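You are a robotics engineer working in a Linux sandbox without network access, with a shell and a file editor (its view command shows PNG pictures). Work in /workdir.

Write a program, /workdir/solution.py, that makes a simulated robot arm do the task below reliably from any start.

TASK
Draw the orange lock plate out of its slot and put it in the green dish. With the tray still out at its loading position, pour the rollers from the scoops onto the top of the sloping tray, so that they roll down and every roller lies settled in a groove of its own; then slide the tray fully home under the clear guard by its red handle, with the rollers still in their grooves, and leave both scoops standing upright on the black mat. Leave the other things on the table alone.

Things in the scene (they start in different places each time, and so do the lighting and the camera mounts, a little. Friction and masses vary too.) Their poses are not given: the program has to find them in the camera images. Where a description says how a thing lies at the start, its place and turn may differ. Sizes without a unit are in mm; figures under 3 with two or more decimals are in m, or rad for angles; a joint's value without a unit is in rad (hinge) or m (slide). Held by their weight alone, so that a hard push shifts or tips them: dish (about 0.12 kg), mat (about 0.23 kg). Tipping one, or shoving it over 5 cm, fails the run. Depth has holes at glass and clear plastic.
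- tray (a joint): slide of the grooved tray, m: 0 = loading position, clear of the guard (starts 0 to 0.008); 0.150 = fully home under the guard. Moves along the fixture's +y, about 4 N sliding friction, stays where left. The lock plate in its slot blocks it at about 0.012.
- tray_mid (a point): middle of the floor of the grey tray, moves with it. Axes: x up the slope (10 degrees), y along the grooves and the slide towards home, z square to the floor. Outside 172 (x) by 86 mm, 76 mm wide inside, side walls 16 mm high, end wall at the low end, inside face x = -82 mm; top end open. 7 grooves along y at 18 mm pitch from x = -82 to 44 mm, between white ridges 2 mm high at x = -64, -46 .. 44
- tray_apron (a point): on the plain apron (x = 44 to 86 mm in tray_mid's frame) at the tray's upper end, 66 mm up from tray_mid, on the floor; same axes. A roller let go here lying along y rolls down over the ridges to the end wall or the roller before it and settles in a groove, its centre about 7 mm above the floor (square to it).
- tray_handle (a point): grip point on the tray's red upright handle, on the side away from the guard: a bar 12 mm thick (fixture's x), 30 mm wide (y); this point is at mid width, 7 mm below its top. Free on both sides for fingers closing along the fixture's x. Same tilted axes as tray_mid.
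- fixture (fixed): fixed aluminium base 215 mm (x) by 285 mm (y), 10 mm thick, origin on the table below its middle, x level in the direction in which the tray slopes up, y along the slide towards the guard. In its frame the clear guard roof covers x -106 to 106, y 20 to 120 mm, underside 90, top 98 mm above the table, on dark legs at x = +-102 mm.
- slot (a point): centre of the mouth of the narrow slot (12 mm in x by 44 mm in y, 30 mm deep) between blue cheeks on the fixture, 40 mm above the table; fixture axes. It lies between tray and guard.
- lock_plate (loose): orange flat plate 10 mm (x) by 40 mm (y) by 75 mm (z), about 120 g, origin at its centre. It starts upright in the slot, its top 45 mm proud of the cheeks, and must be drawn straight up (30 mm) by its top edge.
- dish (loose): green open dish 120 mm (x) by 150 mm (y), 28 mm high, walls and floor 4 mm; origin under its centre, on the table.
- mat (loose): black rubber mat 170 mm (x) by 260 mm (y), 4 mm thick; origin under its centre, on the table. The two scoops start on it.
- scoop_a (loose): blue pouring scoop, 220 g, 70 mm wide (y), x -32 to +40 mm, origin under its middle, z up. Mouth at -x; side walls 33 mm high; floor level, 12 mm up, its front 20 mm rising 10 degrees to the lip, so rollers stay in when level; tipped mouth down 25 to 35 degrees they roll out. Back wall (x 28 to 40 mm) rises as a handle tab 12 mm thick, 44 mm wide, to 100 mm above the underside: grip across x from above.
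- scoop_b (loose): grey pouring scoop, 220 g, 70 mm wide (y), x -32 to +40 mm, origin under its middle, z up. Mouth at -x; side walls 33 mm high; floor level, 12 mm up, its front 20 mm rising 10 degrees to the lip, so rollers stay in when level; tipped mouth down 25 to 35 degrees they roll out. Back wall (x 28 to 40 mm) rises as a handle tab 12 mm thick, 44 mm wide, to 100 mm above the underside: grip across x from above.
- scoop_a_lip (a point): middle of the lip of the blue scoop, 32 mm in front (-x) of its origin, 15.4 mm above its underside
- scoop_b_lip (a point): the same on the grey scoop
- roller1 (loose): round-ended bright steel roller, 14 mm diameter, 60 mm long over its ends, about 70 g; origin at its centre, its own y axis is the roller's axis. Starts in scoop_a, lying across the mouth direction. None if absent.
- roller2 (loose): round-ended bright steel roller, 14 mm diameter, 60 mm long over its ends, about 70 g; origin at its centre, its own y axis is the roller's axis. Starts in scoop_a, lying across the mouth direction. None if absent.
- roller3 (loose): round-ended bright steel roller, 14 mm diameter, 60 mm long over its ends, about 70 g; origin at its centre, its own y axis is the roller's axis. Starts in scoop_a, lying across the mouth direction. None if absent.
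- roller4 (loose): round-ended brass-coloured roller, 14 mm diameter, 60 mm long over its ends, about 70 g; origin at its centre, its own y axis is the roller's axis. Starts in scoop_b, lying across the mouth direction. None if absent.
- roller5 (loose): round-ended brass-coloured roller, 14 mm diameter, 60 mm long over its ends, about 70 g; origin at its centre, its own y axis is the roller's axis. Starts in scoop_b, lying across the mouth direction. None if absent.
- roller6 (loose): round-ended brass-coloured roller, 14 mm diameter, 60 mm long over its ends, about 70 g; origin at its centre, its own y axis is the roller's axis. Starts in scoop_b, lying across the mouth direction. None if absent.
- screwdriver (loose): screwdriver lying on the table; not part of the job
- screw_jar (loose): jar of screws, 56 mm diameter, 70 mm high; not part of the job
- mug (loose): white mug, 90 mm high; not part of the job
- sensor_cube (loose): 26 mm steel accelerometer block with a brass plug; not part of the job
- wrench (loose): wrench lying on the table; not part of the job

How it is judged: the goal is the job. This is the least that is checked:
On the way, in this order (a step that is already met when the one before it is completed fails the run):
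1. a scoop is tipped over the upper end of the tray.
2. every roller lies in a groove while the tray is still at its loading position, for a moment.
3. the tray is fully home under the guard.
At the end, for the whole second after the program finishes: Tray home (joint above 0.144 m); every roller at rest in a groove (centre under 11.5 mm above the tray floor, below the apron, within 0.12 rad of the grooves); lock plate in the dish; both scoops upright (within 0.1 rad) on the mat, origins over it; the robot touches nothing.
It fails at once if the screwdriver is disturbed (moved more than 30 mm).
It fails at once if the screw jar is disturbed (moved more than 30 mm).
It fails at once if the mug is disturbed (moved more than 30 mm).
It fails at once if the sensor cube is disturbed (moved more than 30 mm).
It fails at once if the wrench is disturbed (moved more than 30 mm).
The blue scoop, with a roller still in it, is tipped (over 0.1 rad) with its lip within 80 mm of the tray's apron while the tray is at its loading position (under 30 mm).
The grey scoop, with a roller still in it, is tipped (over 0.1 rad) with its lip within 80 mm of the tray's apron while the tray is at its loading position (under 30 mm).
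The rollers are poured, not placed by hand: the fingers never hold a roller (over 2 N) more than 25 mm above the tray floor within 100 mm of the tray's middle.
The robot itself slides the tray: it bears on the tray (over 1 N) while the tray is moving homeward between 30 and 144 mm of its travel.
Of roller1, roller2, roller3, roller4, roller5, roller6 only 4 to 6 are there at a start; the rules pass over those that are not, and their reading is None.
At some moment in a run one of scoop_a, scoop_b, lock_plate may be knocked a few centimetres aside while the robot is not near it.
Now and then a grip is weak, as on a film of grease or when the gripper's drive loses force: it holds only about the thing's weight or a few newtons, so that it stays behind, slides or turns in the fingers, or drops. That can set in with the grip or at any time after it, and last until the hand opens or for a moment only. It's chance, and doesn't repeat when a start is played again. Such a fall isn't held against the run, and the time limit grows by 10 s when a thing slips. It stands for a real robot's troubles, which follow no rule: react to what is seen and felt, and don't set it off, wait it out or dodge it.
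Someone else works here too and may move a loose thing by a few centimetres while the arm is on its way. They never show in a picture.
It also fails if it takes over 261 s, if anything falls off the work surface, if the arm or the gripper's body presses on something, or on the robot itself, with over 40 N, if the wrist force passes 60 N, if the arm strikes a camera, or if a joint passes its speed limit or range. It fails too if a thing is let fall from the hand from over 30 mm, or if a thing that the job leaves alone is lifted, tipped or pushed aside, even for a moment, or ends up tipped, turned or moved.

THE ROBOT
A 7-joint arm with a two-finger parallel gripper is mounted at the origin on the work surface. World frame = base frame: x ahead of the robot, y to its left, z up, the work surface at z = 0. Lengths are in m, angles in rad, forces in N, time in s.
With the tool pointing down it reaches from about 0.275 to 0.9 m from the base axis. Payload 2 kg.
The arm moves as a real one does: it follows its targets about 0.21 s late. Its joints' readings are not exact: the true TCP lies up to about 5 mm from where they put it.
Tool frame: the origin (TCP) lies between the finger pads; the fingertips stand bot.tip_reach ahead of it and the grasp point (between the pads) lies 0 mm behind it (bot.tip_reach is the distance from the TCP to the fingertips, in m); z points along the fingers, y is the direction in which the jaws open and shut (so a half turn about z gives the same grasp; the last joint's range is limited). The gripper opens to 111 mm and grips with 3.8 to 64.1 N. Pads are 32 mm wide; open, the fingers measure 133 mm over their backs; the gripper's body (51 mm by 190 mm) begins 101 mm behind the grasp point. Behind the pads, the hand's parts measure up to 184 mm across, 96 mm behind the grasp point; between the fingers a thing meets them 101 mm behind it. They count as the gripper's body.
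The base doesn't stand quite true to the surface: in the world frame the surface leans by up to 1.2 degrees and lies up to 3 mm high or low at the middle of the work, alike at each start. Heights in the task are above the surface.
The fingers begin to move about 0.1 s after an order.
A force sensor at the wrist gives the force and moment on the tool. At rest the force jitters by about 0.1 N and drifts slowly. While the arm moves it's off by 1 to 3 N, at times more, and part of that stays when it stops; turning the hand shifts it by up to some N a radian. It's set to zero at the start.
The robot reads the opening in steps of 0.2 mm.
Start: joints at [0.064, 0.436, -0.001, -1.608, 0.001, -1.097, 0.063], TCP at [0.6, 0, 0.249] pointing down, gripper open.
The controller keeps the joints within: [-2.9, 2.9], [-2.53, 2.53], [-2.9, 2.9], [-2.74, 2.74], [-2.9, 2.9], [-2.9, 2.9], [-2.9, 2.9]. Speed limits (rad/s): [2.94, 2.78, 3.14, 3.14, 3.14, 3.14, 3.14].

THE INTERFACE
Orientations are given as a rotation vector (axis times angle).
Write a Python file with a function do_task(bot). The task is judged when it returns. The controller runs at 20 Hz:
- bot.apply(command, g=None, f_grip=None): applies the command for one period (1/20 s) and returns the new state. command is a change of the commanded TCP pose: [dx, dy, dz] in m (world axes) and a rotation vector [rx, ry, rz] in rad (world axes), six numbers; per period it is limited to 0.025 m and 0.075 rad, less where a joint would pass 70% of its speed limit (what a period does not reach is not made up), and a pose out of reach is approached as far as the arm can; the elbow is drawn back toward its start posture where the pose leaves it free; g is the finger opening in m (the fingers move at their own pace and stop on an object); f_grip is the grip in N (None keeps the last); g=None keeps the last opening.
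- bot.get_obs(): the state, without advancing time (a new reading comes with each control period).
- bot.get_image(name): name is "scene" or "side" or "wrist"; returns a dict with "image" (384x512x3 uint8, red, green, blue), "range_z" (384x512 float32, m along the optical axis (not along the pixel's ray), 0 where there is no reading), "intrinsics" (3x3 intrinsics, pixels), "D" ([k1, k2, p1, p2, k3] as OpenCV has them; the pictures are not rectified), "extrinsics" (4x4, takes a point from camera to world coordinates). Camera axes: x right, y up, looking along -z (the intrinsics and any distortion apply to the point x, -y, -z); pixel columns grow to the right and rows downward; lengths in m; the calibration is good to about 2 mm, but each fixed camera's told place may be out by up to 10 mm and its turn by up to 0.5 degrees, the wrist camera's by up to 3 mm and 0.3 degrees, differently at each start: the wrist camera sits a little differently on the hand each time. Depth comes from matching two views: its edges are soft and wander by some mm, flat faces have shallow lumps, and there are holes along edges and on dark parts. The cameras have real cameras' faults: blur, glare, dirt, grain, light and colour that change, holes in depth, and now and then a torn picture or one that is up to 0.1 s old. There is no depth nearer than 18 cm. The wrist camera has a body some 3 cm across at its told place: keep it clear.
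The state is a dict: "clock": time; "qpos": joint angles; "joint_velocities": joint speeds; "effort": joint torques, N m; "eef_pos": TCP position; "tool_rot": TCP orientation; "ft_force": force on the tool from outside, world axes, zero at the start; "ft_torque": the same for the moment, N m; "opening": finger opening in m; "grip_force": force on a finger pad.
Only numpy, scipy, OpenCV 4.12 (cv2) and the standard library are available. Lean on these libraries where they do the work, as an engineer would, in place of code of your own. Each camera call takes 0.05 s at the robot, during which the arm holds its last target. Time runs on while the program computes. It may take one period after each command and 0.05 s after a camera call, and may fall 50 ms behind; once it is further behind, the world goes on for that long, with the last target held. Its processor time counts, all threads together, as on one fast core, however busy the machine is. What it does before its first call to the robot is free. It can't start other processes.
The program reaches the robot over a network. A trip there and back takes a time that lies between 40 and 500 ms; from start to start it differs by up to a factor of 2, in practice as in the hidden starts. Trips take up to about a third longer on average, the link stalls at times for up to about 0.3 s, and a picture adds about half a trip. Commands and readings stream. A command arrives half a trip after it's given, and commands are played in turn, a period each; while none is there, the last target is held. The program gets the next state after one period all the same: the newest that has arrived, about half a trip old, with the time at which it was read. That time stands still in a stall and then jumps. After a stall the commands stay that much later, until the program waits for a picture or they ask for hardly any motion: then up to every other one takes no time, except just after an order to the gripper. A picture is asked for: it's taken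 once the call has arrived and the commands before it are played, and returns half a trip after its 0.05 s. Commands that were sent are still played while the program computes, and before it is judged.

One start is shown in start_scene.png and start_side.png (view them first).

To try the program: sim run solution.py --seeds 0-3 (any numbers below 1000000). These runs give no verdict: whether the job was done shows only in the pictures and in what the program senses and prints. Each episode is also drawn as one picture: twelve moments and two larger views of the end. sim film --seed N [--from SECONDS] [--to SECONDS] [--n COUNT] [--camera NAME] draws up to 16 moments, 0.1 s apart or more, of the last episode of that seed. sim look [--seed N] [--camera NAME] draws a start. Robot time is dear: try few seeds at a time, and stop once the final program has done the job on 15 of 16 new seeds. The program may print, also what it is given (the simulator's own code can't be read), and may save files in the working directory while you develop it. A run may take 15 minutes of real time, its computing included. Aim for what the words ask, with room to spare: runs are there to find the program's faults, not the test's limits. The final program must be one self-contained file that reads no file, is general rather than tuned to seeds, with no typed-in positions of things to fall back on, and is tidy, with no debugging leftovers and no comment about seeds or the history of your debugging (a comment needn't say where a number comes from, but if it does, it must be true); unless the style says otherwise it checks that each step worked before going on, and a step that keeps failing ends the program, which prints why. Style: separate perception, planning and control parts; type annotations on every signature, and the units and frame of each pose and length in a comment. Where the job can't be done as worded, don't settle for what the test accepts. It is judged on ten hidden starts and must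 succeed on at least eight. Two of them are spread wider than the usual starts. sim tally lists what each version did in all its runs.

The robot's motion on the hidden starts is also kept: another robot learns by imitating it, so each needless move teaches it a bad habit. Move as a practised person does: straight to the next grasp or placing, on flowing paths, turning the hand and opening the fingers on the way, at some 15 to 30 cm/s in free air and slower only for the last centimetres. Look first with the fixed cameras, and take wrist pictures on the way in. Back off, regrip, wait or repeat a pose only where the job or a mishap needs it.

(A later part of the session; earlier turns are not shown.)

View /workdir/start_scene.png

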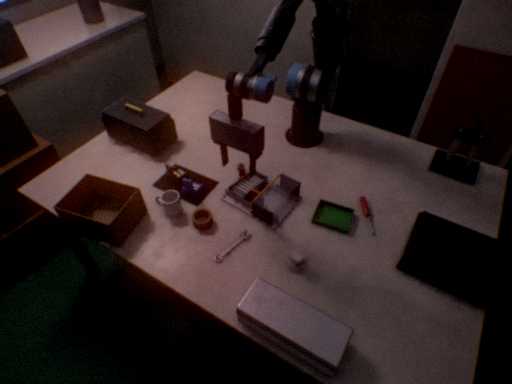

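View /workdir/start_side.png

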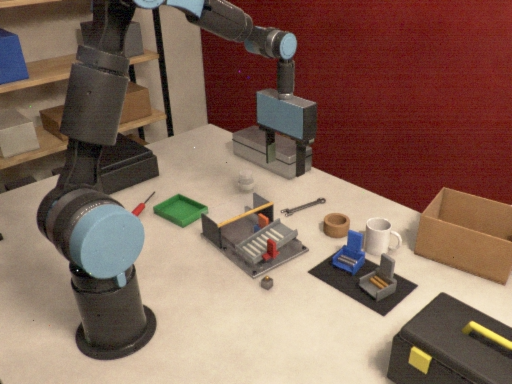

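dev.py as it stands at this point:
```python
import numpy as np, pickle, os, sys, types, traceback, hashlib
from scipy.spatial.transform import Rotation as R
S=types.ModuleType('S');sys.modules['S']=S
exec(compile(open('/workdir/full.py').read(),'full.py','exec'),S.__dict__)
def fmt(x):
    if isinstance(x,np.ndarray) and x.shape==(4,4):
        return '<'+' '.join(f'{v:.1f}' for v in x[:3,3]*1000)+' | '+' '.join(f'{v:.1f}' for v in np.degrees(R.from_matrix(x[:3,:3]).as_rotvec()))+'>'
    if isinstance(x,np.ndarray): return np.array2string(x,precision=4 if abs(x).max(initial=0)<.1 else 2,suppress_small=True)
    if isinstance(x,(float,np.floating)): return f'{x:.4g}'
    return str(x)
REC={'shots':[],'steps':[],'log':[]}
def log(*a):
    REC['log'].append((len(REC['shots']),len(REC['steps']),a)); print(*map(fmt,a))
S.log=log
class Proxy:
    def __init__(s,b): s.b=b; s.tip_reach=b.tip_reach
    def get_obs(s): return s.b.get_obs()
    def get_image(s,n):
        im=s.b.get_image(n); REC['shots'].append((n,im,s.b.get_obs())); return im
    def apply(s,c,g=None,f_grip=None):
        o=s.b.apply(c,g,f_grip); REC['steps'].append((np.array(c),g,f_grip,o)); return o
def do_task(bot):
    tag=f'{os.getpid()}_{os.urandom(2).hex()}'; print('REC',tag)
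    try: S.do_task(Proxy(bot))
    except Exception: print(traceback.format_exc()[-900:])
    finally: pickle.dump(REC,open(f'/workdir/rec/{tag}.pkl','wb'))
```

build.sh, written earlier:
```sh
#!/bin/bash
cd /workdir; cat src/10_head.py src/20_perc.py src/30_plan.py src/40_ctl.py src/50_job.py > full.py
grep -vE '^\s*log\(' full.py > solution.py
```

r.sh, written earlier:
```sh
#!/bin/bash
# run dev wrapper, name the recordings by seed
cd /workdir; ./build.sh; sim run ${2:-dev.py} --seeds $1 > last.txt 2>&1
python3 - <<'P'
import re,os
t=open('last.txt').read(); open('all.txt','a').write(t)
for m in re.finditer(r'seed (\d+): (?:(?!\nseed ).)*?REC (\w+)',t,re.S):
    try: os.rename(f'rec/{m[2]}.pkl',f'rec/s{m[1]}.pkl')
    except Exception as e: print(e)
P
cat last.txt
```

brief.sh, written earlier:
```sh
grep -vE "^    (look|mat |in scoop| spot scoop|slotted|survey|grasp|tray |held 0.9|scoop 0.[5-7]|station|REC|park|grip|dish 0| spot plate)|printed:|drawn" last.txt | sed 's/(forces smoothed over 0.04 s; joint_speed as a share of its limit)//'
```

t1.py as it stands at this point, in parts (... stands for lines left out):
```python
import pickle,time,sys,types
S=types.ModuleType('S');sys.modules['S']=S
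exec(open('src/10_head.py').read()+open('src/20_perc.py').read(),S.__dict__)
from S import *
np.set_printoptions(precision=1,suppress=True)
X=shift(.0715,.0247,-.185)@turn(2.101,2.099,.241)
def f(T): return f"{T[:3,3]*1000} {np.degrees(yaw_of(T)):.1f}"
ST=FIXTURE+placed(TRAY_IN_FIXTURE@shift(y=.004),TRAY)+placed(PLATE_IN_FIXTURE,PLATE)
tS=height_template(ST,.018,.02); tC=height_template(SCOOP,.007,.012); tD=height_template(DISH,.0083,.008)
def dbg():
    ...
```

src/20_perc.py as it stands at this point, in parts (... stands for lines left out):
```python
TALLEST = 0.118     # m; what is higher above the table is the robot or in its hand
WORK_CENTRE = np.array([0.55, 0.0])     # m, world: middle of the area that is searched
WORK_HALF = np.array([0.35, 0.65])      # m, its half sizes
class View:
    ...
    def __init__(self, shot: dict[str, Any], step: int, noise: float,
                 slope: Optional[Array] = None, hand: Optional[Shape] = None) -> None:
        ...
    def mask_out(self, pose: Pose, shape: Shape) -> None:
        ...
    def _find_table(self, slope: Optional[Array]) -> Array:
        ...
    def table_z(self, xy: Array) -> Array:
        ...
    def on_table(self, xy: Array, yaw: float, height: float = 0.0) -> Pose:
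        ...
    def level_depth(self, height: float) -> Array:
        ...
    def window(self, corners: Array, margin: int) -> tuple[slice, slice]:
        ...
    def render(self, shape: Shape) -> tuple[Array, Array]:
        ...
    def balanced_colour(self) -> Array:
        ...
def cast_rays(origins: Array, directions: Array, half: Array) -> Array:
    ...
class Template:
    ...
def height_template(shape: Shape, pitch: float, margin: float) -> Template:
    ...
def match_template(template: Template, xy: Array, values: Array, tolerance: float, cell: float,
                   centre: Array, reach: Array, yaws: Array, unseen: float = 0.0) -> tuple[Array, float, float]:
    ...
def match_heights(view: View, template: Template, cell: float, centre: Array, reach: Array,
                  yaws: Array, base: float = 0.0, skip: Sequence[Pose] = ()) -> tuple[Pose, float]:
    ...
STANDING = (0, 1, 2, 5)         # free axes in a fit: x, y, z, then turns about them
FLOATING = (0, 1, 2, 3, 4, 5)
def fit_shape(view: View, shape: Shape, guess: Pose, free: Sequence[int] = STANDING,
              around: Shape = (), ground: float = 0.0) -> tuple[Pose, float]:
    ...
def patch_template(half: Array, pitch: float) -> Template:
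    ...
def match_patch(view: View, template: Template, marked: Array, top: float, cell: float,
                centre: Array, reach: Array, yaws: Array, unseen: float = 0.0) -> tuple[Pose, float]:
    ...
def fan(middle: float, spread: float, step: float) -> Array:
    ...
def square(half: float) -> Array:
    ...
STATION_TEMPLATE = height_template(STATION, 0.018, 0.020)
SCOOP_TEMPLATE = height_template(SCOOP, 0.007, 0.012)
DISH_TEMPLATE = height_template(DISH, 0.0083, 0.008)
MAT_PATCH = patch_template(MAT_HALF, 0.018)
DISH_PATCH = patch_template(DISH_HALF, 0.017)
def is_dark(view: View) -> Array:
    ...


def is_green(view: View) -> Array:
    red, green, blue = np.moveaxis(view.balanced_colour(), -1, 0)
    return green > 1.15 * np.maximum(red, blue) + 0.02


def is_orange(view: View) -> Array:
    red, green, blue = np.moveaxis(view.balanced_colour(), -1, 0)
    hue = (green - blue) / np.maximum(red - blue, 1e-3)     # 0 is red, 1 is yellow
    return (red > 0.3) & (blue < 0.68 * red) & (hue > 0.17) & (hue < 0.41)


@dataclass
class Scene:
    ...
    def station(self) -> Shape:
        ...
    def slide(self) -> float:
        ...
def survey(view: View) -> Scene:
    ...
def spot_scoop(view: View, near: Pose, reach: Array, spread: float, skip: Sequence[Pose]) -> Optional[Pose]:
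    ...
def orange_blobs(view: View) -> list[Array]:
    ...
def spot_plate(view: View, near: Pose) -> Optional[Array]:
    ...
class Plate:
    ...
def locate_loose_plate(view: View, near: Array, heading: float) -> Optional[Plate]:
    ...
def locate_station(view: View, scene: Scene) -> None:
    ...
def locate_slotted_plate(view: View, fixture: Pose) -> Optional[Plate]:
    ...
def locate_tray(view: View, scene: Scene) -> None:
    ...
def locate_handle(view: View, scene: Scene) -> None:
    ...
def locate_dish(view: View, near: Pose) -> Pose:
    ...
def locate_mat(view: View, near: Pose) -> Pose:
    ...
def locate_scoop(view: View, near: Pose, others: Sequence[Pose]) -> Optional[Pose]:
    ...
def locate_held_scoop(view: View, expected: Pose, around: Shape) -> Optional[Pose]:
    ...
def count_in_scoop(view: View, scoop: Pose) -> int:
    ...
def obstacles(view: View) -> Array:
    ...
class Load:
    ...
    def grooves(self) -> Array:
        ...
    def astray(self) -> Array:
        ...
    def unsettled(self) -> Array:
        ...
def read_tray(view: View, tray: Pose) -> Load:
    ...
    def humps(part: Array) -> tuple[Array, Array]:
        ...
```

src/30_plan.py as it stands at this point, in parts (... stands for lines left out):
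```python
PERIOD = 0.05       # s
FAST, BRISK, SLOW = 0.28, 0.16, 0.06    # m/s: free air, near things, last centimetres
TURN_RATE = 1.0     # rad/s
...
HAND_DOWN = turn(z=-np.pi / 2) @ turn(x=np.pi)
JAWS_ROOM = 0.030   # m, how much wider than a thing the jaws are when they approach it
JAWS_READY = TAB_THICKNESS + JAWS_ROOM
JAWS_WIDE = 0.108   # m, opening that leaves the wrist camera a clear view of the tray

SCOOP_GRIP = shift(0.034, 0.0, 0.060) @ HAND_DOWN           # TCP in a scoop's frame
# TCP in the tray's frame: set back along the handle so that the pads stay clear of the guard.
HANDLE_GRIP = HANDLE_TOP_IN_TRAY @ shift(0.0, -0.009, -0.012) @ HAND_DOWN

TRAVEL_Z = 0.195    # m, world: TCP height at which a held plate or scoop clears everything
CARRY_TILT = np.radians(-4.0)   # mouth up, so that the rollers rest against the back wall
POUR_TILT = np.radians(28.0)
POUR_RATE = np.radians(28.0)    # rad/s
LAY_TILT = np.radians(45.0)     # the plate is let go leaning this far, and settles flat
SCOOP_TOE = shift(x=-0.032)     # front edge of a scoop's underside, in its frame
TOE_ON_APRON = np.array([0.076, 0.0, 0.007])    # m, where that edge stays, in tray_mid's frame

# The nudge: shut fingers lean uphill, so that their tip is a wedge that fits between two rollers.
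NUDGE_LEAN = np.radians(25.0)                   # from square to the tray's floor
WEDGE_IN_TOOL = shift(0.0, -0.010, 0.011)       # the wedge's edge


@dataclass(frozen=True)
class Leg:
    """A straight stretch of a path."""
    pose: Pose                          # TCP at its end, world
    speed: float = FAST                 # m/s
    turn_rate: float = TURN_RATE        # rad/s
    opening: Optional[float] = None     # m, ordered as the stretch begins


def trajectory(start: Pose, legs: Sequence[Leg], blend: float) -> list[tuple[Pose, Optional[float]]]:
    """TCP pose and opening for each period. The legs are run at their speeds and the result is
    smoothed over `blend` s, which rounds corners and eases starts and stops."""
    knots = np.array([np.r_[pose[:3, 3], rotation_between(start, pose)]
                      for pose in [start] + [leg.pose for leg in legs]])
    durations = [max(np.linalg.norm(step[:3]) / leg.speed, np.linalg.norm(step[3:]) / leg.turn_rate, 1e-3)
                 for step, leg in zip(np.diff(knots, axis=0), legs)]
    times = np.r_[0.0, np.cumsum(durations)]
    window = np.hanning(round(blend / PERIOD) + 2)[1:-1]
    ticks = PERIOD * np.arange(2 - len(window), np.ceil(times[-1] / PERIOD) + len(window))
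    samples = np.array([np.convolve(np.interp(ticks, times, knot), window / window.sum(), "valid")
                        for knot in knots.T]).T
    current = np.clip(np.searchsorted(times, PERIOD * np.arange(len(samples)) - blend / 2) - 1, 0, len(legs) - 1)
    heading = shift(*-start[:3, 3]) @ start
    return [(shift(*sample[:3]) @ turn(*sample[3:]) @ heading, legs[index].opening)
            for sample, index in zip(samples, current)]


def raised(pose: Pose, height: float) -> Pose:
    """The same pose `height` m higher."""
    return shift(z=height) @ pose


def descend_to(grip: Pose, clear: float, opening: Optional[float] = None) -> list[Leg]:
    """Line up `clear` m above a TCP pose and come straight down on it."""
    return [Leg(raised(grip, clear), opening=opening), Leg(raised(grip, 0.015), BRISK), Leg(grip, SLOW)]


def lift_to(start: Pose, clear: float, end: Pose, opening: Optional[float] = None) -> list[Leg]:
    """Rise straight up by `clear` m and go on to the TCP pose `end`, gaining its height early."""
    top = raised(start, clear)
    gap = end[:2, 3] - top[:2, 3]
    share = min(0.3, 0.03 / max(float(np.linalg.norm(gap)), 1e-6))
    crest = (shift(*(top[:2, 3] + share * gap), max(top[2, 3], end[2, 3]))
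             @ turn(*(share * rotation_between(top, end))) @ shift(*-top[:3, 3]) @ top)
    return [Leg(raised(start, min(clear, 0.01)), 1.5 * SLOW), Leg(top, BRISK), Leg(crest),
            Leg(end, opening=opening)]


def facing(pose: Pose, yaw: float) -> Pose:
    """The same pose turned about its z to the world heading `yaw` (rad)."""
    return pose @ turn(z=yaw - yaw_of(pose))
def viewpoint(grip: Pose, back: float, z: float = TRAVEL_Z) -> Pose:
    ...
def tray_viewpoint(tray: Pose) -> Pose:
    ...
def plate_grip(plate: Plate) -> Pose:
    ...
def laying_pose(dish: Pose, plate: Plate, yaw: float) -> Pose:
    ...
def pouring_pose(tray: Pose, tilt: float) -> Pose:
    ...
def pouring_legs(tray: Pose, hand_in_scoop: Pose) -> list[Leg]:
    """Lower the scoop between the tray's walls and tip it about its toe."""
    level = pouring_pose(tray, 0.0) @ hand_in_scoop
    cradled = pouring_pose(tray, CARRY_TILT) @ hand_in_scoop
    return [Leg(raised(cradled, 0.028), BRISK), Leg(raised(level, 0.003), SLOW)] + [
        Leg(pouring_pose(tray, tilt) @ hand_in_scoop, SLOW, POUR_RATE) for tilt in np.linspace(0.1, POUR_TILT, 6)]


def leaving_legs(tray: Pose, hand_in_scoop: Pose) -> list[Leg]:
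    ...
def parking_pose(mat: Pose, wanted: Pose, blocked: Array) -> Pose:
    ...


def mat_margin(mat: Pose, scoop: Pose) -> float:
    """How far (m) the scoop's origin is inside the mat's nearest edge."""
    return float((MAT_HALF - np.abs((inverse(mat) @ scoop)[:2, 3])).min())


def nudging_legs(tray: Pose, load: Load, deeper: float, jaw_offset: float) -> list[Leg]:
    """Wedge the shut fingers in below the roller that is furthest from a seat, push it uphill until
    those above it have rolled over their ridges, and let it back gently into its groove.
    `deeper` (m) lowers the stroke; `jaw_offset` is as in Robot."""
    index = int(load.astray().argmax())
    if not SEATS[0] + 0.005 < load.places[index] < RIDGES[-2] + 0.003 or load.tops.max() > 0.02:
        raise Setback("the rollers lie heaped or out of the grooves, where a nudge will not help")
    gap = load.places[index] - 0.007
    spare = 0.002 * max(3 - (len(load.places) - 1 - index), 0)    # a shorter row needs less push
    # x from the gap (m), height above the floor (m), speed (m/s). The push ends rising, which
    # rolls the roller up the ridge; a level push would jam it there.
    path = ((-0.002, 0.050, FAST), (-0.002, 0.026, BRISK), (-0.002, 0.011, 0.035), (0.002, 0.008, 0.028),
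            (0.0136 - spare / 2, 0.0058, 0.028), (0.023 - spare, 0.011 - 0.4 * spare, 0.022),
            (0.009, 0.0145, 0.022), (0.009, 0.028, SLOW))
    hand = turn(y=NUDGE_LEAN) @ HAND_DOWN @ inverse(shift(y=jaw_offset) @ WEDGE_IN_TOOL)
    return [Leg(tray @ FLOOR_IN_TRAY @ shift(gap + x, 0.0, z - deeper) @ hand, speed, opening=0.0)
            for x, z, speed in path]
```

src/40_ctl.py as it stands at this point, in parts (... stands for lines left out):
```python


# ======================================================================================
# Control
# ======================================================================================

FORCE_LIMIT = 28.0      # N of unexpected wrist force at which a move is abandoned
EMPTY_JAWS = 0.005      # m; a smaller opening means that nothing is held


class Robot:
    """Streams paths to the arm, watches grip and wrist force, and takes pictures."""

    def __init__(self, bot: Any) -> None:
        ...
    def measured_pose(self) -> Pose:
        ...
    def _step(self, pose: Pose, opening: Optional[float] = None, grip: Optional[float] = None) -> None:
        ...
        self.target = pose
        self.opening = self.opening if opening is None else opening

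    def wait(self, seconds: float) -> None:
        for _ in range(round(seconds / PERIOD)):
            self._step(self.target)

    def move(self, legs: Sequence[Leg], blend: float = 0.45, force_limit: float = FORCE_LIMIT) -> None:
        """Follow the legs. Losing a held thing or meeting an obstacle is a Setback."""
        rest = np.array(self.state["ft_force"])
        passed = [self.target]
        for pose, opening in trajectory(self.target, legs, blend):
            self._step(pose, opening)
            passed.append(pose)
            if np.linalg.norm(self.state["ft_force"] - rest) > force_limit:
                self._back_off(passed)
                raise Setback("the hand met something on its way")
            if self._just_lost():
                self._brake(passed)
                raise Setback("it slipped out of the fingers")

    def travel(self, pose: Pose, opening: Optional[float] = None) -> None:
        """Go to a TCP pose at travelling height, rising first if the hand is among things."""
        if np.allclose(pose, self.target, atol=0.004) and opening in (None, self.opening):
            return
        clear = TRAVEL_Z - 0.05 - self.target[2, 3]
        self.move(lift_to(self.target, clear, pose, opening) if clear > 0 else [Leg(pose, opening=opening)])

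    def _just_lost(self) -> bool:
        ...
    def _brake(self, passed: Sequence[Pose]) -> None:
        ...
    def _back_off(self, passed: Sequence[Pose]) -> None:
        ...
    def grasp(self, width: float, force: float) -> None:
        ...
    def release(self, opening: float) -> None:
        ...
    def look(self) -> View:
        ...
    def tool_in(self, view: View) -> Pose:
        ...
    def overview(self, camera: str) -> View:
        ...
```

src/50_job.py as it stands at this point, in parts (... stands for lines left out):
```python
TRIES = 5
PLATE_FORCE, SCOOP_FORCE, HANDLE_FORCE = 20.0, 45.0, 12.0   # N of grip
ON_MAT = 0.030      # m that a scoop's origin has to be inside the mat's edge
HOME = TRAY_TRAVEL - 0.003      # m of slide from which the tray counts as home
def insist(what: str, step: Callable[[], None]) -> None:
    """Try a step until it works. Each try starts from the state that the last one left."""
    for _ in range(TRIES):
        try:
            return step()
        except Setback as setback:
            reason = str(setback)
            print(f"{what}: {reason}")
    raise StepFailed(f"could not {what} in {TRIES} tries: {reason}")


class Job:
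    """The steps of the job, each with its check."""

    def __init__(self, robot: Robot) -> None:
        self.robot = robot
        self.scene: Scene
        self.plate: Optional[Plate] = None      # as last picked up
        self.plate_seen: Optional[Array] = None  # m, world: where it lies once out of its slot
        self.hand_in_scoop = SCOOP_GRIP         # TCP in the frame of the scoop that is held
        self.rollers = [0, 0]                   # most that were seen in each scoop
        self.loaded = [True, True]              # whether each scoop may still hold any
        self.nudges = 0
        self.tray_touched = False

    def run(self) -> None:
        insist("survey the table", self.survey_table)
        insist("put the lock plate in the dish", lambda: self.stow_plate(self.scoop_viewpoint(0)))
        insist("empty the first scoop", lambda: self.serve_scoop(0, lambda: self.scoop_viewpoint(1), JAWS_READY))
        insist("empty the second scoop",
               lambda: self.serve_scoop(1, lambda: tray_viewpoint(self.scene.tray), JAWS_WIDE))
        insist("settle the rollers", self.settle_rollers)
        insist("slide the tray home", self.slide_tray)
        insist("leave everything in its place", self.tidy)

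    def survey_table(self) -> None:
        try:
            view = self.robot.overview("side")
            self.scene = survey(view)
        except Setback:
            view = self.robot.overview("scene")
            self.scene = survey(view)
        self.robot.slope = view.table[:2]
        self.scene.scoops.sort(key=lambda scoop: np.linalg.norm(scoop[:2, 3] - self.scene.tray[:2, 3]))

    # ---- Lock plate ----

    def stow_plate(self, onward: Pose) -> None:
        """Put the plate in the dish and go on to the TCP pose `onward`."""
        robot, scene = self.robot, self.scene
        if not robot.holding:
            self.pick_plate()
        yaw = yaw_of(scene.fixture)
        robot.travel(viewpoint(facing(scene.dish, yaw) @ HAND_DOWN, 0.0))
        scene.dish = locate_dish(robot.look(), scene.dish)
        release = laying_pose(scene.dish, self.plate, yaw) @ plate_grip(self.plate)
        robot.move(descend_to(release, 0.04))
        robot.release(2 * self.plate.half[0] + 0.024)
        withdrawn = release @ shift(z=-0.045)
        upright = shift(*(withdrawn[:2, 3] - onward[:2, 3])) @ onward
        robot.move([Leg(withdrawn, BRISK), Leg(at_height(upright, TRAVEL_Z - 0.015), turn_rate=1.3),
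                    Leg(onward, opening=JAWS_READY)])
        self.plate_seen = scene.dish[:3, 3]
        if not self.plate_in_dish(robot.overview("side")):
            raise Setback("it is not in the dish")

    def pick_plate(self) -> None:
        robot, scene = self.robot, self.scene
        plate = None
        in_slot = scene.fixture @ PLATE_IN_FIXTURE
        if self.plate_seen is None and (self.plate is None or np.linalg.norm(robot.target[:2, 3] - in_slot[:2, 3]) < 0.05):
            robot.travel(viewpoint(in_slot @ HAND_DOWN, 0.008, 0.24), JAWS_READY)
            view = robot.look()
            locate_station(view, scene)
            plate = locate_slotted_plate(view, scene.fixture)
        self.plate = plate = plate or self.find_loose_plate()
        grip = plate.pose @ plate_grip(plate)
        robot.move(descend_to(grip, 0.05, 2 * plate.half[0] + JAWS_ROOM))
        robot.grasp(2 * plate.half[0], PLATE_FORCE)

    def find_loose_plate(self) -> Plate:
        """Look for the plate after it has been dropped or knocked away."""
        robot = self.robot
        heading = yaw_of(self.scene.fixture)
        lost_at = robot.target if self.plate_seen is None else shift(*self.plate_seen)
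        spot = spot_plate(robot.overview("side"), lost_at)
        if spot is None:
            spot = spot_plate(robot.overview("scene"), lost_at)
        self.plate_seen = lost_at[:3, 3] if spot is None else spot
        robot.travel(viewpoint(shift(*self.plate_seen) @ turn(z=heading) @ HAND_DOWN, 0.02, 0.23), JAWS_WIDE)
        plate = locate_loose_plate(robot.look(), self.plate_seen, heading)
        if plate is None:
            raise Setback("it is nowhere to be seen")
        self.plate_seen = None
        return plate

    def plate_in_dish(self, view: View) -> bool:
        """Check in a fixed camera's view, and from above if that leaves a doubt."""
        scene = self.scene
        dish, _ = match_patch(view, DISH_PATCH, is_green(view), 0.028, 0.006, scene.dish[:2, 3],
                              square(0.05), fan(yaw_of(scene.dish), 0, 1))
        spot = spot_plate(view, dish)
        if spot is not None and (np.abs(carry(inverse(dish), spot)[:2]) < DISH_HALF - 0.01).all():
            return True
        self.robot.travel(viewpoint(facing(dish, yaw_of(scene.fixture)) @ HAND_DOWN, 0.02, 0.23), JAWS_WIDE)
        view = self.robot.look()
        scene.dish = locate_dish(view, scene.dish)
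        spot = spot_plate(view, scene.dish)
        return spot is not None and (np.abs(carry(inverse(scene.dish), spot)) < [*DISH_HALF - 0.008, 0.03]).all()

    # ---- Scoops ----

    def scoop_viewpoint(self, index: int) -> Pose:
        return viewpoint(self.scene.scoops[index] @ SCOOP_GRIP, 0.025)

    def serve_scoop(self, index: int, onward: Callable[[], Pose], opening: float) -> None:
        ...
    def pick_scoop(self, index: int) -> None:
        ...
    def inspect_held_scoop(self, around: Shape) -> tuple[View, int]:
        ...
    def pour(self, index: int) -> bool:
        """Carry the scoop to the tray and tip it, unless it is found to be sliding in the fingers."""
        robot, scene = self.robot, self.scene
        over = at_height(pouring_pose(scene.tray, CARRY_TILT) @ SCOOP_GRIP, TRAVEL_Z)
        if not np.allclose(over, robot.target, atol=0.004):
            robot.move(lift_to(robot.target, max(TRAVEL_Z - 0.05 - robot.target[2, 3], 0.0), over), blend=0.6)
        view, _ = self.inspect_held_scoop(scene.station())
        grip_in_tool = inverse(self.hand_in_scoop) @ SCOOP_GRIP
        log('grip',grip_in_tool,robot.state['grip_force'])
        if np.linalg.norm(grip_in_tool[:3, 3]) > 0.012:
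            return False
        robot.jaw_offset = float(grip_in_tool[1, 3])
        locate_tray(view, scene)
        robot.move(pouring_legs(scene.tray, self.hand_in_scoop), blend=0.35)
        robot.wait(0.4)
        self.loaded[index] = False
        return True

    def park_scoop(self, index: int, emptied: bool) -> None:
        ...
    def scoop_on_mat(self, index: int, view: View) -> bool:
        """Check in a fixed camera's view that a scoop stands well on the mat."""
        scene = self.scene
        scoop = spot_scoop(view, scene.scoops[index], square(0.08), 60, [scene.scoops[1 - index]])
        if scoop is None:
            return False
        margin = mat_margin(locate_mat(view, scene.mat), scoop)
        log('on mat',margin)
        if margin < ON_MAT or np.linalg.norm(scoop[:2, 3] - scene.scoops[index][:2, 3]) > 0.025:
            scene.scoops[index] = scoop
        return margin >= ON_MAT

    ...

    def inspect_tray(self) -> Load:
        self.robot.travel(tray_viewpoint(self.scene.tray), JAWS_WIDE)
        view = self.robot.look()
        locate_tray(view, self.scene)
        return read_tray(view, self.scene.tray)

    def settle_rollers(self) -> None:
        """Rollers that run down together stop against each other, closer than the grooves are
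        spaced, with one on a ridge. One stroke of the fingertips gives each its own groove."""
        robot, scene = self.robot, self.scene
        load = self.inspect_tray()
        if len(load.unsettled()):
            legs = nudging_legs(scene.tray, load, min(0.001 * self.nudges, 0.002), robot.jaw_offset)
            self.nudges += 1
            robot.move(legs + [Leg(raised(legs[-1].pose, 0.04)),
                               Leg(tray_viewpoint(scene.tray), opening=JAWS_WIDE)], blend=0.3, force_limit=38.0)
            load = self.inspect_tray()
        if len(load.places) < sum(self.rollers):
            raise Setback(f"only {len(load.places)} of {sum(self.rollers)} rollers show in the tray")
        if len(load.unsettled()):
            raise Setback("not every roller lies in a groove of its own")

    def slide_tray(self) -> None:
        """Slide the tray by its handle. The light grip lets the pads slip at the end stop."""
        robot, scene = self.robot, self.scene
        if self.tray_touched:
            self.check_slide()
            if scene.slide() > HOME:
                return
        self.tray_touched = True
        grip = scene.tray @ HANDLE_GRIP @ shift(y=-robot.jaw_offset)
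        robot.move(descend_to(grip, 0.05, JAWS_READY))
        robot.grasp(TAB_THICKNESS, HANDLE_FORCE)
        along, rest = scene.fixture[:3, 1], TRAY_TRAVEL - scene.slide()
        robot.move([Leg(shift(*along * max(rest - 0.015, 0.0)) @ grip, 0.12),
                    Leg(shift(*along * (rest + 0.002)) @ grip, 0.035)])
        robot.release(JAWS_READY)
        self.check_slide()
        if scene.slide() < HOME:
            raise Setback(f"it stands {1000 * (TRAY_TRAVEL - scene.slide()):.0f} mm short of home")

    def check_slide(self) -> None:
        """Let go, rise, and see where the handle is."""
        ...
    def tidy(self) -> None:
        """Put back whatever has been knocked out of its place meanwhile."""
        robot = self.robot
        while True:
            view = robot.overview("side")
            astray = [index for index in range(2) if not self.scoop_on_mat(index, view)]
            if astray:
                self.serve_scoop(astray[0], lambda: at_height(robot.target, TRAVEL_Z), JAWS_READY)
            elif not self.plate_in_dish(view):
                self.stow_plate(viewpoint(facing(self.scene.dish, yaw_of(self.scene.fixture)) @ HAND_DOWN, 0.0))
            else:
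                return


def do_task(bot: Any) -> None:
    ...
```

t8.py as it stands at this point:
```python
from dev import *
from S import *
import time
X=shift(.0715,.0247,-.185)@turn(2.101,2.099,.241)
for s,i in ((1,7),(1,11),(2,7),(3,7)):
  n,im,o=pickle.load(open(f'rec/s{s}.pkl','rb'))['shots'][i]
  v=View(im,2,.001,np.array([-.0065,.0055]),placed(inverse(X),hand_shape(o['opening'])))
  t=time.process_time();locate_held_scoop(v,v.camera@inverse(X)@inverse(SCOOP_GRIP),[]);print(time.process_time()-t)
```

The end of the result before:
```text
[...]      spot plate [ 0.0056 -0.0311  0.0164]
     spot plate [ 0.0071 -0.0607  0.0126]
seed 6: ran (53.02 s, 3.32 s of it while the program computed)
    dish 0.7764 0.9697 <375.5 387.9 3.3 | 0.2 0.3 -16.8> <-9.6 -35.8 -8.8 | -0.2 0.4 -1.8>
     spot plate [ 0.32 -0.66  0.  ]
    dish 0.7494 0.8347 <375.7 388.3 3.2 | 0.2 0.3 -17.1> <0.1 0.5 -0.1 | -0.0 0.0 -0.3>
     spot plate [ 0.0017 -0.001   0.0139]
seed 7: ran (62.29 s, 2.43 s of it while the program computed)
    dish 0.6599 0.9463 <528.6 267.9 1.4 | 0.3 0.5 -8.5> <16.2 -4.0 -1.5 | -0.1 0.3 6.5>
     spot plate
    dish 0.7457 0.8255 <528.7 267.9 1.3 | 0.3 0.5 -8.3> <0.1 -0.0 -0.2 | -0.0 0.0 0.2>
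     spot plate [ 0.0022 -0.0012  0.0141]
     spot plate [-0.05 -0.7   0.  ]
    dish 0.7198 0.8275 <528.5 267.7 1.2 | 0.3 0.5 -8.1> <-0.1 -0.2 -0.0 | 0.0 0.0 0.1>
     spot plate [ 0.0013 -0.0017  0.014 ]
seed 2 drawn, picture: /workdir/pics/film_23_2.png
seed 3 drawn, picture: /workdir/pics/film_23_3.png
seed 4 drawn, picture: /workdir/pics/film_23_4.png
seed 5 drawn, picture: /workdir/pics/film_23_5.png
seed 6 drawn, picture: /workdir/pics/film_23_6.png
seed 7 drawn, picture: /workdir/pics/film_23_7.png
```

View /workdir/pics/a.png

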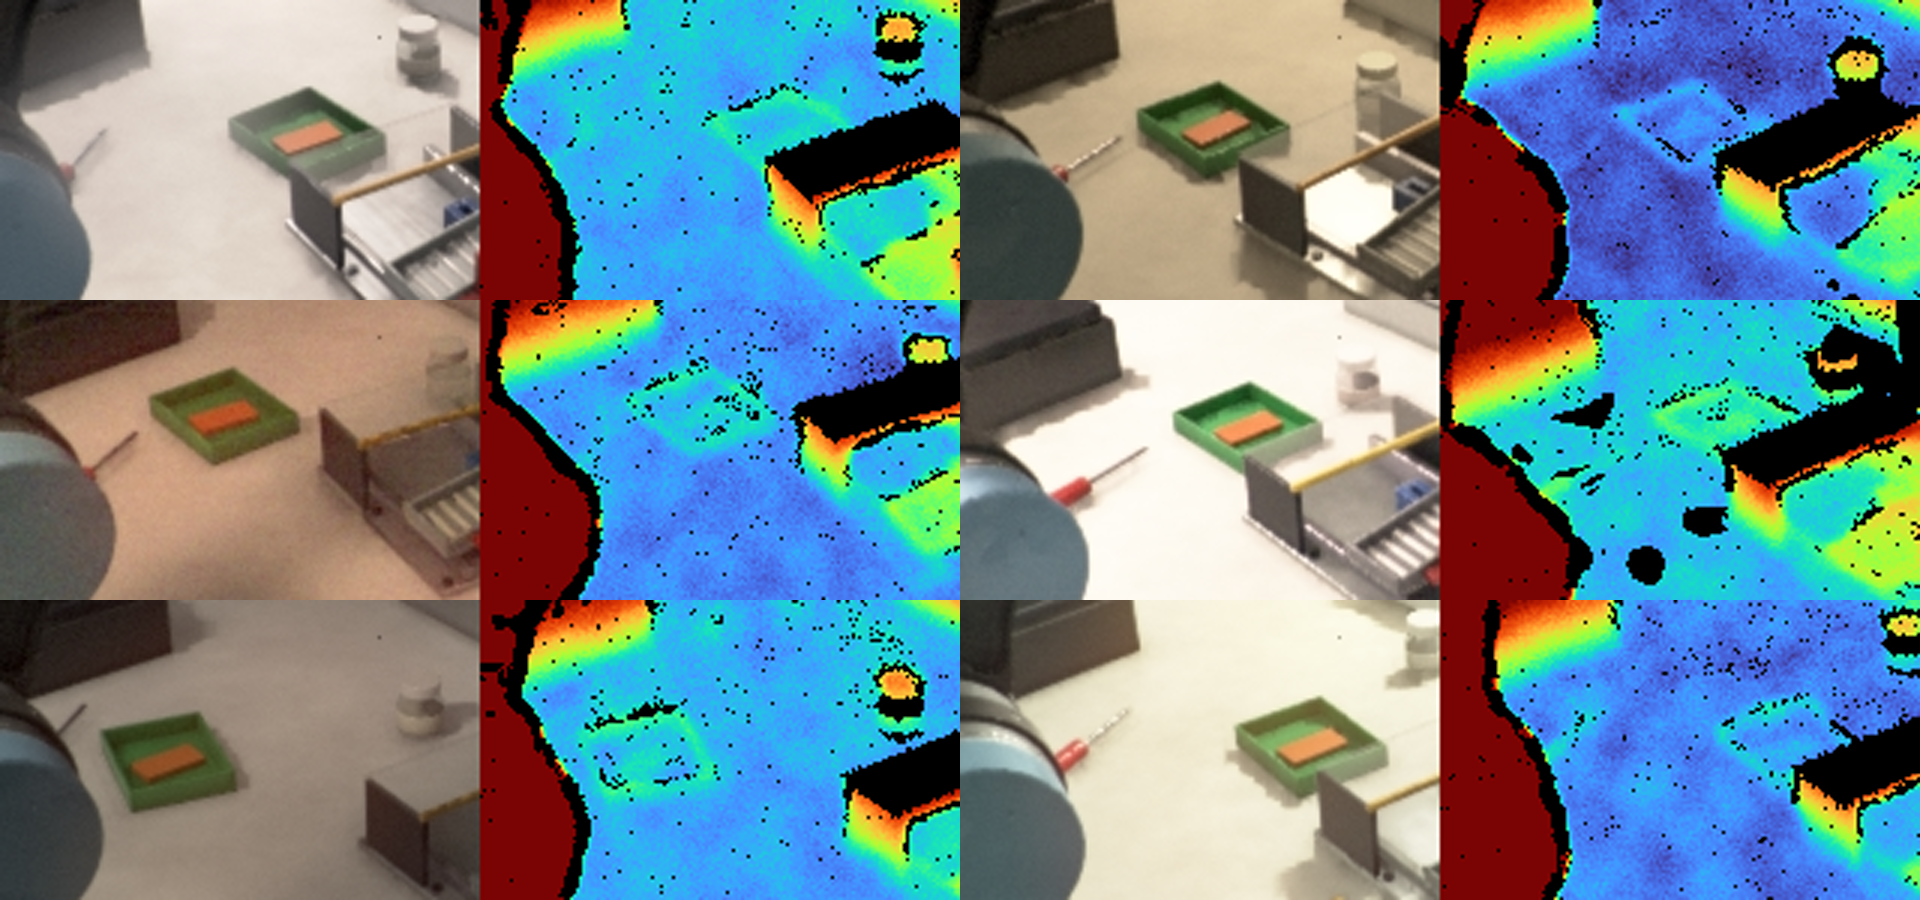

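```bash
cd /workdir; python3 - <<'E'
s=open('src/20_perc.py').read()
s=s.replace("return (red > 0.3) & (blue < 0.68 * red) & (hue > 0.17) & (hue < 0.41)","return (red > 0.45) & (blue < 0.72 * red) & (hue > 0.15) & (hue < yellowest)")
s=s.replace("def is_orange(view: View) -> Array:\n","def is_orange(view: View, yellowest: float = 0.48) -> Array:\n")
s=s.replace('''@dataclass(frozen=True)
class Plate:''','''def shows_plate_in_dish(view: View, dish: Pose) -> bool:
    """Whether enough orange shows within the green outline of the dish, which is near `dish`."""
    points = carry(view.camera, view.rays * view.level_depth(0.014)[..., None])
    green = is_green(view) & (np.linalg.norm(points[..., :2] - dish[:2, 3], axis=-1) < 0.15)
    outline = cv2.morphologyEx(green.astype(np.uint8), cv2.MORPH_OPEN, np.ones((2, 2), np.uint8))
    if not outline.any():
        return False
    cv2.fillConvexPoly(outline, cv2.convexHull(cv2.findNonZero(outline)), 1)
    inside = (cv2.erode(outline, np.ones((3, 3), np.uint8)) > 0) & is_orange(view, 0.65)
    area = np.square(view.level_depth(0.014)[inside] / view.lens[0, 0]).sum()     # m^2, facing the camera
    log('in dish',area*1e6)
    return bool(area > 3e-4)


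@dataclass(frozen=True)
class Plate:''')
open('src/20_perc.py','w').write(s)

s=open('src/30_plan.py').read()
a=s.index("POUR_TILT ="); b=s.index("LAY_TILT")
s=s[:a]+'''TRICKLE_TILT = np.radians(14.0)     # the rollers leave before this
TRICKLE_RATE = np.radians(7.0)      # rad/s; faster, they heap up or land on the top ridge
POUR_TILT = np.radians(26.0)
'''+s[b:]
s=s.replace("[0.076, 0.0, 0.007]","[0.083, 0.0, 0.005]")
a=s.index("# The nudge:"); b=s.index("@dataclass(frozen=True)\nclass Leg")
s=s[:a]+'''# Shut fingers as a tool: the uphill and downhill edges of their tip, in the tool frame.
UPHILL_EDGE, DOWNHILL_EDGE = shift(0.0, -0.010, 0.011), shift(0.0, 0.010, 0.011)
WEDGE_LEAN = np.radians(26.0)   # uphill from square to the tray, so that the edge fits between rollers
FEEL_FROM, FEEL_TO = 0.019, 0.010   # m above the tray's floor: where the edge should meet them
FEEL_SPEED = 0.006              # m/s


'''+s[b:]
s=s.replace("""    return [Leg(raised(cradled, 0.028), BRISK), Leg(raised(level, 0.003), SLOW)] + [
        Leg(pouring_pose(tray, tilt) @ hand_in_scoop, SLOW, POUR_RATE) for tilt in np.linspace(0.1, POUR_TILT, 6)]
""","""    tips = [(tilt, TRICKLE_RATE) for tilt in np.linspace(0.06, TRICKLE_TILT, 3)]
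    tips += [(tilt, 5 * TRICKLE_RATE) for tilt in np.linspace(TRICKLE_TILT, POUR_TILT, 3)[1:]]
    return [Leg(raised(cradled, 0.028), BRISK), Leg(raised(level, 0.002), SLOW)] + [
        Leg(pouring_pose(tray, tilt) @ hand_in_scoop, SLOW, rate) for tilt, rate in tips]
""")
a=s.index("def nudging_legs")
s=s[:a]+'''@dataclass(frozen=True)
class Fingertip:
    """Plans moves of one edge of the shut fingers along the middle of the tray."""
    floor: Pose         # tray_mid's frame, world
    edge: Pose          # the edge in the tool frame
    lean: float         # rad, of the fingers uphill from square to the floor

    def legs(self, path: Sequence[tuple[float, float, float]]) -> list[Leg]:
        """Legs through points given as x and z (m, tray_mid's frame) and speed (m/s)."""
        hand = turn(y=self.lean) @ HAND_DOWN @ inverse(self.edge)
        return [Leg(self.floor @ shift(x, 0.0, z) @ hand, speed, opening=0.0) for x, z, speed in path]

    def height(self, hand: Pose) -> float:
        """Height (m) of the edge above the floor for a TCP pose."""
        return float((inverse(self.floor) @ hand @ self.edge)[2, 3])


def roller_to_nudge(load: Load) -> int:
    """The lowest roller that is perched on a ridge, else the one furthest from a seat."""
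    astray = load.astray()
    return int(np.argmax(astray >= min(0.0055, astray.max())))


def feeling_path(gap: float) -> list[tuple[float, float, float]]:
    """Down into the gap between two rollers at x = `gap` (m), creeping where it should touch."""
    x = gap - 0.002
    return [(x, 0.050, FAST), (x, FEEL_FROM + 0.008, BRISK), (x, FEEL_FROM - 0.001, 0.04), (x, FEEL_TO, FEEL_SPEED)]


def nudging_path(gap: float, touch: float, above: int) -> list[tuple[float, float, float]]:
    """From first touch at x = `gap`, z = `touch` (m): push the roller uphill until the `above`
    rollers beyond it are over their ridges, and let it back gently into its groove. The push
    ends rising, which rolls it up the ridge; a level push would jam it there."""
    spare = 0.002 * max(3 - above, 0)   # m; a shorter row needs less push
    steps = ((0.006, -0.005, 0.025), (0.0145 - spare / 2, -0.0077, 0.025),
             (0.023 - spare, -0.0025 - 0.4 * spare, 0.022), (0.010, 0.0015, 0.022), (0.010, 0.015, SLOW))
    return [(gap + x, touch + z, speed) for x, z, speed in steps] + [(gap + 0.010, 0.06, FAST)]


def sweeping_path(topmost: float) -> list[tuple[float, float, float]]:
    """Push rollers that have stalled on the apron, the last at x = `topmost` (m), over the top ridge."""
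    behind, crest = topmost + 0.013, RIDGES[-1] + 0.007
    return [(behind, 0.050, FAST), (behind, 0.025, BRISK), (behind, 0.008, SLOW), (crest + 0.006, 0.008, 0.04),
            (crest - 0.004, 0.011, 0.04), (crest - 0.004, 0.025, SLOW), (crest - 0.004, 0.06, FAST)]
'''
open('src/30_plan.py','w').write(s)

s=open('src/40_ctl.py').read()
s=s.replace("FORCE_LIMIT = 28.0      # N of unexpected wrist force at which a move is abandoned","FORCE_LIMIT = 28.0      # N of unexpected wrist force at which a move is abandoned\nTOUCH_FORCE = 3.0       # N")
s=s.replace(", force_limit: float = FORCE_LIMIT","").replace("> force_limit","> FORCE_LIMIT")
s=s.replace('''    def travel(''','''    def feel(self, legs: Sequence[Leg], expected: Callable[[Pose], bool]) -> Pose:
        """Follow the legs until the fingers touch down at a TCP pose where that is `expected`, and
        return that pose as measured; the path's end if nothing is felt."""
        forces = []
        path = trajectory(self.target, legs, 0.3)
        for pose, opening in path + path[-1:] * 8:
            self._step(pose, opening)
            forces.append(self.state["ft_force"][2])
            push = forces[-1] - np.median(forces)
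            if push > TOUCH_FORCE and expected(self.measured_pose()):
                return self.measured_pose()
            if push > FORCE_LIMIT / 2:
                self._back_off([pose for pose, _ in path[:len(forces)]])
                raise Setback("the hand met something on its way")
        return self.target

    def travel(''')
open('src/40_ctl.py','w').write(s)

s=open('src/50_job.py').read()
a=s.index("    def settle_rollers"); b=s.index("    def slide_tray")
s=s[:a]+'''    def settle_rollers(self) -> None:
        """Rollers that run down together stop against each other, closer than the grooves are
        spaced, with one on a ridge. A stroke of the fingertips gives each its own groove."""
        load = self.load or self.inspect_tray()
        self.load = None
        if len(load.unsettled()):
            self.stroke(load)
            load = self.inspect_tray()
        if len(load.unsettled()):
            self.load = load
            raise Setback("not every roller lies in a groove of its own")
        if len(load.places) < sum(self.rollers):
            raise Setback(f"only {len(load.places)} of {sum(self.rollers)} rollers show in the tray")

    def stroke(self, load: Load) -> None:
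        """Make the one fingertip stroke that the load needs most, and return to the viewpoint."""
        robot, tray = self.robot, self.scene.tray
        floor, seen = tray @ FLOOR_IN_TRAY, shift(y=robot.jaw_offset)
        back = [Leg(tray_viewpoint(tray), opening=JAWS_WIDE)]
        if load.places[-1] > RIDGES[-1] - 0.003:
            robot.move(Fingertip(floor, seen @ DOWNHILL_EDGE, 0.0).legs(sweeping_path(load.places[-1])) + back, 0.3)
            return
        if load.tops.max() > 0.02:
            raise Setback("the rollers lie heaped")
        index = max(roller_to_nudge(load), 1)
        gap = load.places[index] - 0.007
        wedge = Fingertip(floor, seen @ UPHILL_EDGE, WEDGE_LEAN)
        touch = robot.feel(wedge.legs(feeling_path(gap)), lambda hand: wedge.height(hand) < FEEL_FROM + 0.002)
        log('touch',wedge.height(touch)*1000,wedge.height(robot.target)*1000,robot.state['ft_force'])
        robot.move(wedge.legs(nudging_path(gap, wedge.height(touch), len(load.places) - 1 - index)) + back, 0.3)

'''+s[b:]
s=s.replace("        self.nudges = 0\n","        self.load: Optional[Load] = None        # the tray's, if just seen\n")
a=s.index("        scene = self.scene\n        dish, _ = match_patch"); b=s.index("    # ---- Scoops")
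s=s[:a]+'''        robot, scene = self.robot, self.scene
        if shows_plate_in_dish(view, scene.dish):
            return True
        robot.travel(self.dish_viewpoint(), JAWS_WIDE)
        return shows_plate_in_dish(robot.look(), scene.dish)

    def dish_viewpoint(self) -> Pose:
        return viewpoint(facing(self.scene.dish, yaw_of(self.scene.fixture)) @ HAND_DOWN, 0.0)

'''+s[b:]
s=s.replace("""        yaw = yaw_of(scene.fixture)
        robot.travel(viewpoint(facing(scene.dish, yaw) @ HAND_DOWN, 0.0))""","        robot.travel(self.dish_viewpoint())")
s=s.replace("laying_pose(scene.dish, self.plate, yaw)","laying_pose(scene.dish, self.plate, yaw_of(scene.fixture))")
s=s.replace("self.stow_plate(viewpoint(facing(self.scene.dish, yaw_of(self.scene.fixture)) @ HAND_DOWN, 0.0))","self.stow_plate(self.dish_viewpoint())")
s=s.replace("        robot.wait(0.4)\n","        robot.wait(0.15)\n")
open('src/50_job.py','w').write(s)
E
./build.sh; cat > t9.py <<'E'
from dev import *
from S import *
for s in (2,3,4,5,6,7):
  d=pickle.load(open(f'rec/s{s}.pkl','rb'));D=[l[2][3] for l in d['log'] if l[2][0]=='dish'][0]
  print(s)
  for n,im,o in d['shots']:
    if n=='side': v=View(im,1,.004);shows_plate_in_dish(v,D);spot_plate(v,D)
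E
python3 t9.py | xargs -d'\n' | fold -w 200; ./r.sh 2-7 >/dev/null; sh brief.sh
```

```text
2 in dish 0  spot plate [ 0.02 -0.27  0.08] in dish 302.3  spot plate [0.0067 0.0034 0.0218] in dish 402.4  spot plate [0.0058 0.0009 0.0236] in dish 402.4  spot plate [0.0086 0.0011 0.0244] 3 in dish
 0  spot plate [ 0.07 -0.31  0.06] in dish 1663  spot plate [ 0.0083 -0.0033  0.0053] in dish 1661  spot plate [ 0.0125 -0.0006  0.0021] in dish 1472  spot plate [-0.0028  0.0605  0.0028] in dish 1448
  spot plate [-0.0027  0.0643  0.0015] 4 in dish 0  spot plate [ 0.27 -0.53  0.03] [ 0.37 -0.79  0.02] [ 0.4  -0.88  0.01] [ 0.14 -0.32  0.07] in dish 2047  spot plate [ 0.26 -0.52  0.03] [ 0.39 -0.86
  0.01] [ 0.37 -0.78  0.01] [-0.0167 -0.0143  0.0219] [ 0.41 -0.94  0.01] [ 0.42 -0.99  0.01] [-0.05 -0.6   0.01] in dish 2048  spot plate [ 0.37 -0.8   0.02] [-0.0152 -0.0164  0.0235] [ 0.4  -0.9   0
.02] [ 0.25 -0.53  0.01] [-0.02 -0.81  0.01] [ 0.42 -1.    0.02] in dish 1958  spot plate [ 0.37 -0.79  0.03] [ 0.41 -0.9   0.01] [ 0.27 -0.54  0.03] [-0.0123 -0.0083  0.0191] 5 in dish 0  spot plate 
[ 0.22 -0.49  0.05] [ 0.01 -0.3   0.08] [ 0.15 -0.5   0.03] [ 0.28 -0.76  0.04] in dish 1664  spot plate [ 0.31 -0.88  0.02] [ 0.2  -0.51  0.05] [-0.0124 -0.0138  0.0328] [ 0.28 -0.76  0.1 ] [ 0.28 -0
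.77  0.05] [ 0.33 -0.93  0.06] in dish 1664  spot plate [ 0.28 -0.76  0.07] [ 0.32 -0.93  0.12] [ 0.33 -0.95  0.08] [-0.0107 -0.0131  0.0319] [ 0.21 -0.51  0.04] in dish 1635  spot plate [ 0.3  -0.81 
 0.01] [ 0.21 -0.48  0.04] [-0.0121 -0.0125  0.0326] [ 0.32 -0.91  0.02] [ 0.18 -0.53  0.02] [ 0.31 -0.87  0.06] [ 0.33 -0.94  0.05] in dish 786.8  spot plate [ 0.29 -0.79  0.07] [ 0.32 -0.89  0.03] [
 0.21 -0.5   0.05] [ 0.15 -0.49  0.03] [ 0.33 -0.96  0.06] [ 0.0036 -0.0342  0.0292] [ 0.28 -0.75  0.05] 6 in dish 0  spot plate [ 0.32 -0.33  0.08] in dish 1795  spot plate [ 0.004  -0.0005  0.0207] 
in dish 1796  spot plate [ 0.0064 -0.0024  0.0202] in dish 1748  spot plate [0.003  0.0009 0.0188] 7 in dish 0  spot plate [ 0.06 -0.28  0.07] in dish 1359  spot plate [-0.0036  0.0102  0.0103] in dis
h 1284  spot plate [-0.0038  0.0062  0.0122] in dish 1285  spot plate [-0.0045  0.0067  0.012 ] in dish 1285  spot plate [-0.006   0.0062  0.0117]
seed 2: ran (58.83 s, 2.22 s of it while the program computed)
  peaks : {'wrist_N': 17.74, 'joint_speed': 0.58}; upsets: ['dish was moved 19 mm at 7.7 s', 'lock_plate knocked at 46.0 s']
    in dish 464.5
    on mat 0.07203
    on mat 0.08008
    load [-75.5 -60.5 -47.  -33.  -18.5  -3. ] [14.25 15.69 15.81 14.83 13.62 14.1 ] [-1.14 -1.14  1.14  1.14 -1.14 -3.42] [2 3]
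    touch 15.68 12.85 [-1.04  0.23  7.48]
    load [-74.5 -56.5 -39.  -20.5  -2.5  15. ] [14.15 14.22 13.94 13.86 14.09 14.1 ] [-3.42 -1.14  2.28  1.14 -2.28  0.  ] []
    handle 157 <-0.5 -0.3 0.0 | -0.0 -0.0 0.0> 0.1494
    on mat 0.07046
    on mat 0.08038
    in dish 100.1
    in dish 2900
    Done: plate in the dish, each roller in its own groove, tray home, scoops on the mat.
seed 3: ran (56.72 s, 2.2 s of it while the program computed)
  peaks : {'wrist_N': 21.71, 'joint_speed': 0.54}; upsets: ['dish was moved 25 mm at 4.7 s', 'lock_plate knocked at 28.8 s']
    in dish 1697
    on mat 0.06996
    on mat 0.04648
    load [-75.  -61.5 -46.5 -32.5 -18.5  -3. ] [13.92 15.56 16.04 14.91 14.04 14.35] [ 0.    3.42  3.42  2.28 -3.42  0.  ] [1 2 3]
    touch 15.77 13.16 [ 0.18 -1.25  3.95]
    load [-74.5 -57.  -39.5 -20.   -3.   15.5] [13.99 13.93 14.11 13.88 13.99 14.04] [-2.28  2.28  1.14 -2.28  3.42  2.28] []
    handle 146 <-0.4 0.5 -0.0 | 0.0 0.0 0.0> 0.1503
    on mat 0.06912
    on mat 0.04814
    in dish 1596
    Done: plate in the dish, each roller in its own groove, tray home, scoops on the mat.
seed 4: ran (57.32 s, 1.81 s of it while the program computed)
  peaks : {'wrist_N': 17.28, 'joint_speed': 0.55}
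    in dish 2097
    on mat 0.0534
    on mat 0.05463
    load [-75.  -56.5 -43.5 -29. ] [13.19 14.2  15.74 15.94] [1.14 2.28 0.   0.  ] [2 3]
    touch 18.89 14.87 [ 3.33  2.84 13.28]
    load [-75.  -57.  -39.  -20.5] [13.3  14.   13.08 14.11] [ 2.28 -2.28  0.    1.14] []
    handle 146 <-0.8 0.7 0.0 | 0.0 -0.0 -0.0> 0.1507
    on mat 0.0537
    on mat 0.05573
    in dish 1845
    Done: plate in the dish, each roller in its own groove, tray home, scoops on the mat.
seed 5: ran (56.47 s, 1.94 s of it while the program computed)
  peaks : {'wrist_N': 13.18, 'joint_speed': 0.53}; upsets: ['lock_plate knocked at 48.4 s']
    in dish 1678
    on mat 0.06116
    on mat 0.07137
    load [-74.  -60.  -46.  -32.5 -18.5  -2. ] [14.1  15.45 16.03 14.91 13.85 14.17] [-2.28  0.    1.14  0.    1.14  0.  ] [2 3]
    touch 16.23 13.75 [ 4.66 -1.07  5.69]
    load [-74.5 -56.5 -38.  -20.5  -3.   15.5] [13.96 13.73 13.92 13.89 14.1  14.02] [-2.28  2.28 -1.14  1.14 -2.28 -1.14] []
    handle 151 <-0.8 -0.3 -0.0 | 0.0 -0.0 0.0> 0.1494
    on mat 0.06075
    on mat 0.07157
    in dish 786.3
    Done: plate in the dish, each roller in its own groove, tray home, scoops on the mat.
seed 6: ran (56.73 s, 1.67 s of it while the program computed)
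  peaks : {'wrist_N': 18.05, 'joint_speed': 0.63}; upsets: ['scoop_a knocked at 18.5 s']
    in dish 1796
    on mat 0.06165
    on mat 0.0646
    load [-75.5 -61.  -47.  -32. ] [13.36 15.59 15.9  15.  ] [ 3.42  1.14 -1.14 -2.28] [1 2 3]
    touch 14.21 10.75 [ 1.15 -3.64  4.84]
    load [-74.5 -56.5 -38.  -20.5] [13.66 13.74 13.88 14.01] [ 1.14  2.28  0.   -1.14] []
    handle 150 <-0.6 0.4 0.0 | 0.0 0.0 0.0> 0.1506
    on mat 0.06462
    on mat 0.06446
    in dish 1739
    Done: plate in the dish, each roller in its own groove, tray home, scoops on the mat.
seed 7: ran (56.83 s, 1.7 s of it while the program computed)
  peaks : {'wrist_N': 19.45, 'joint_speed': 0.59}; upsets: ['scoop_b knocked at 27.2 s']
    in dish 1360
    on mat 0.06085
    on mat 0.0559
    load [-74.  -61.5 -46.5 -33.  -19. ] [13.82 14.87 15.76 15.08 14.13] [-1.14  2.28 -1.14 -2.28 -2.28] [1 2 3]
    touch 14.17 11.65 [-0.19 -2.43  4.85]
    load [-74.  -57.5 -39.5 -20.5  -3. ] [13.87 13.19 13.37 14.12 14.2 ] [ 0.    2.28  2.28 -3.42  1.14] []
    handle 155 <-1.2 0.7 -0.0 | 0.0 0.0 -0.0> 0.1505
    on mat 0.06611
    on mat 0.05405
    in dish 1408
    Done: plate in the dish, each roller in its own groove, tray home, scoops on the mat.
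6 run
```

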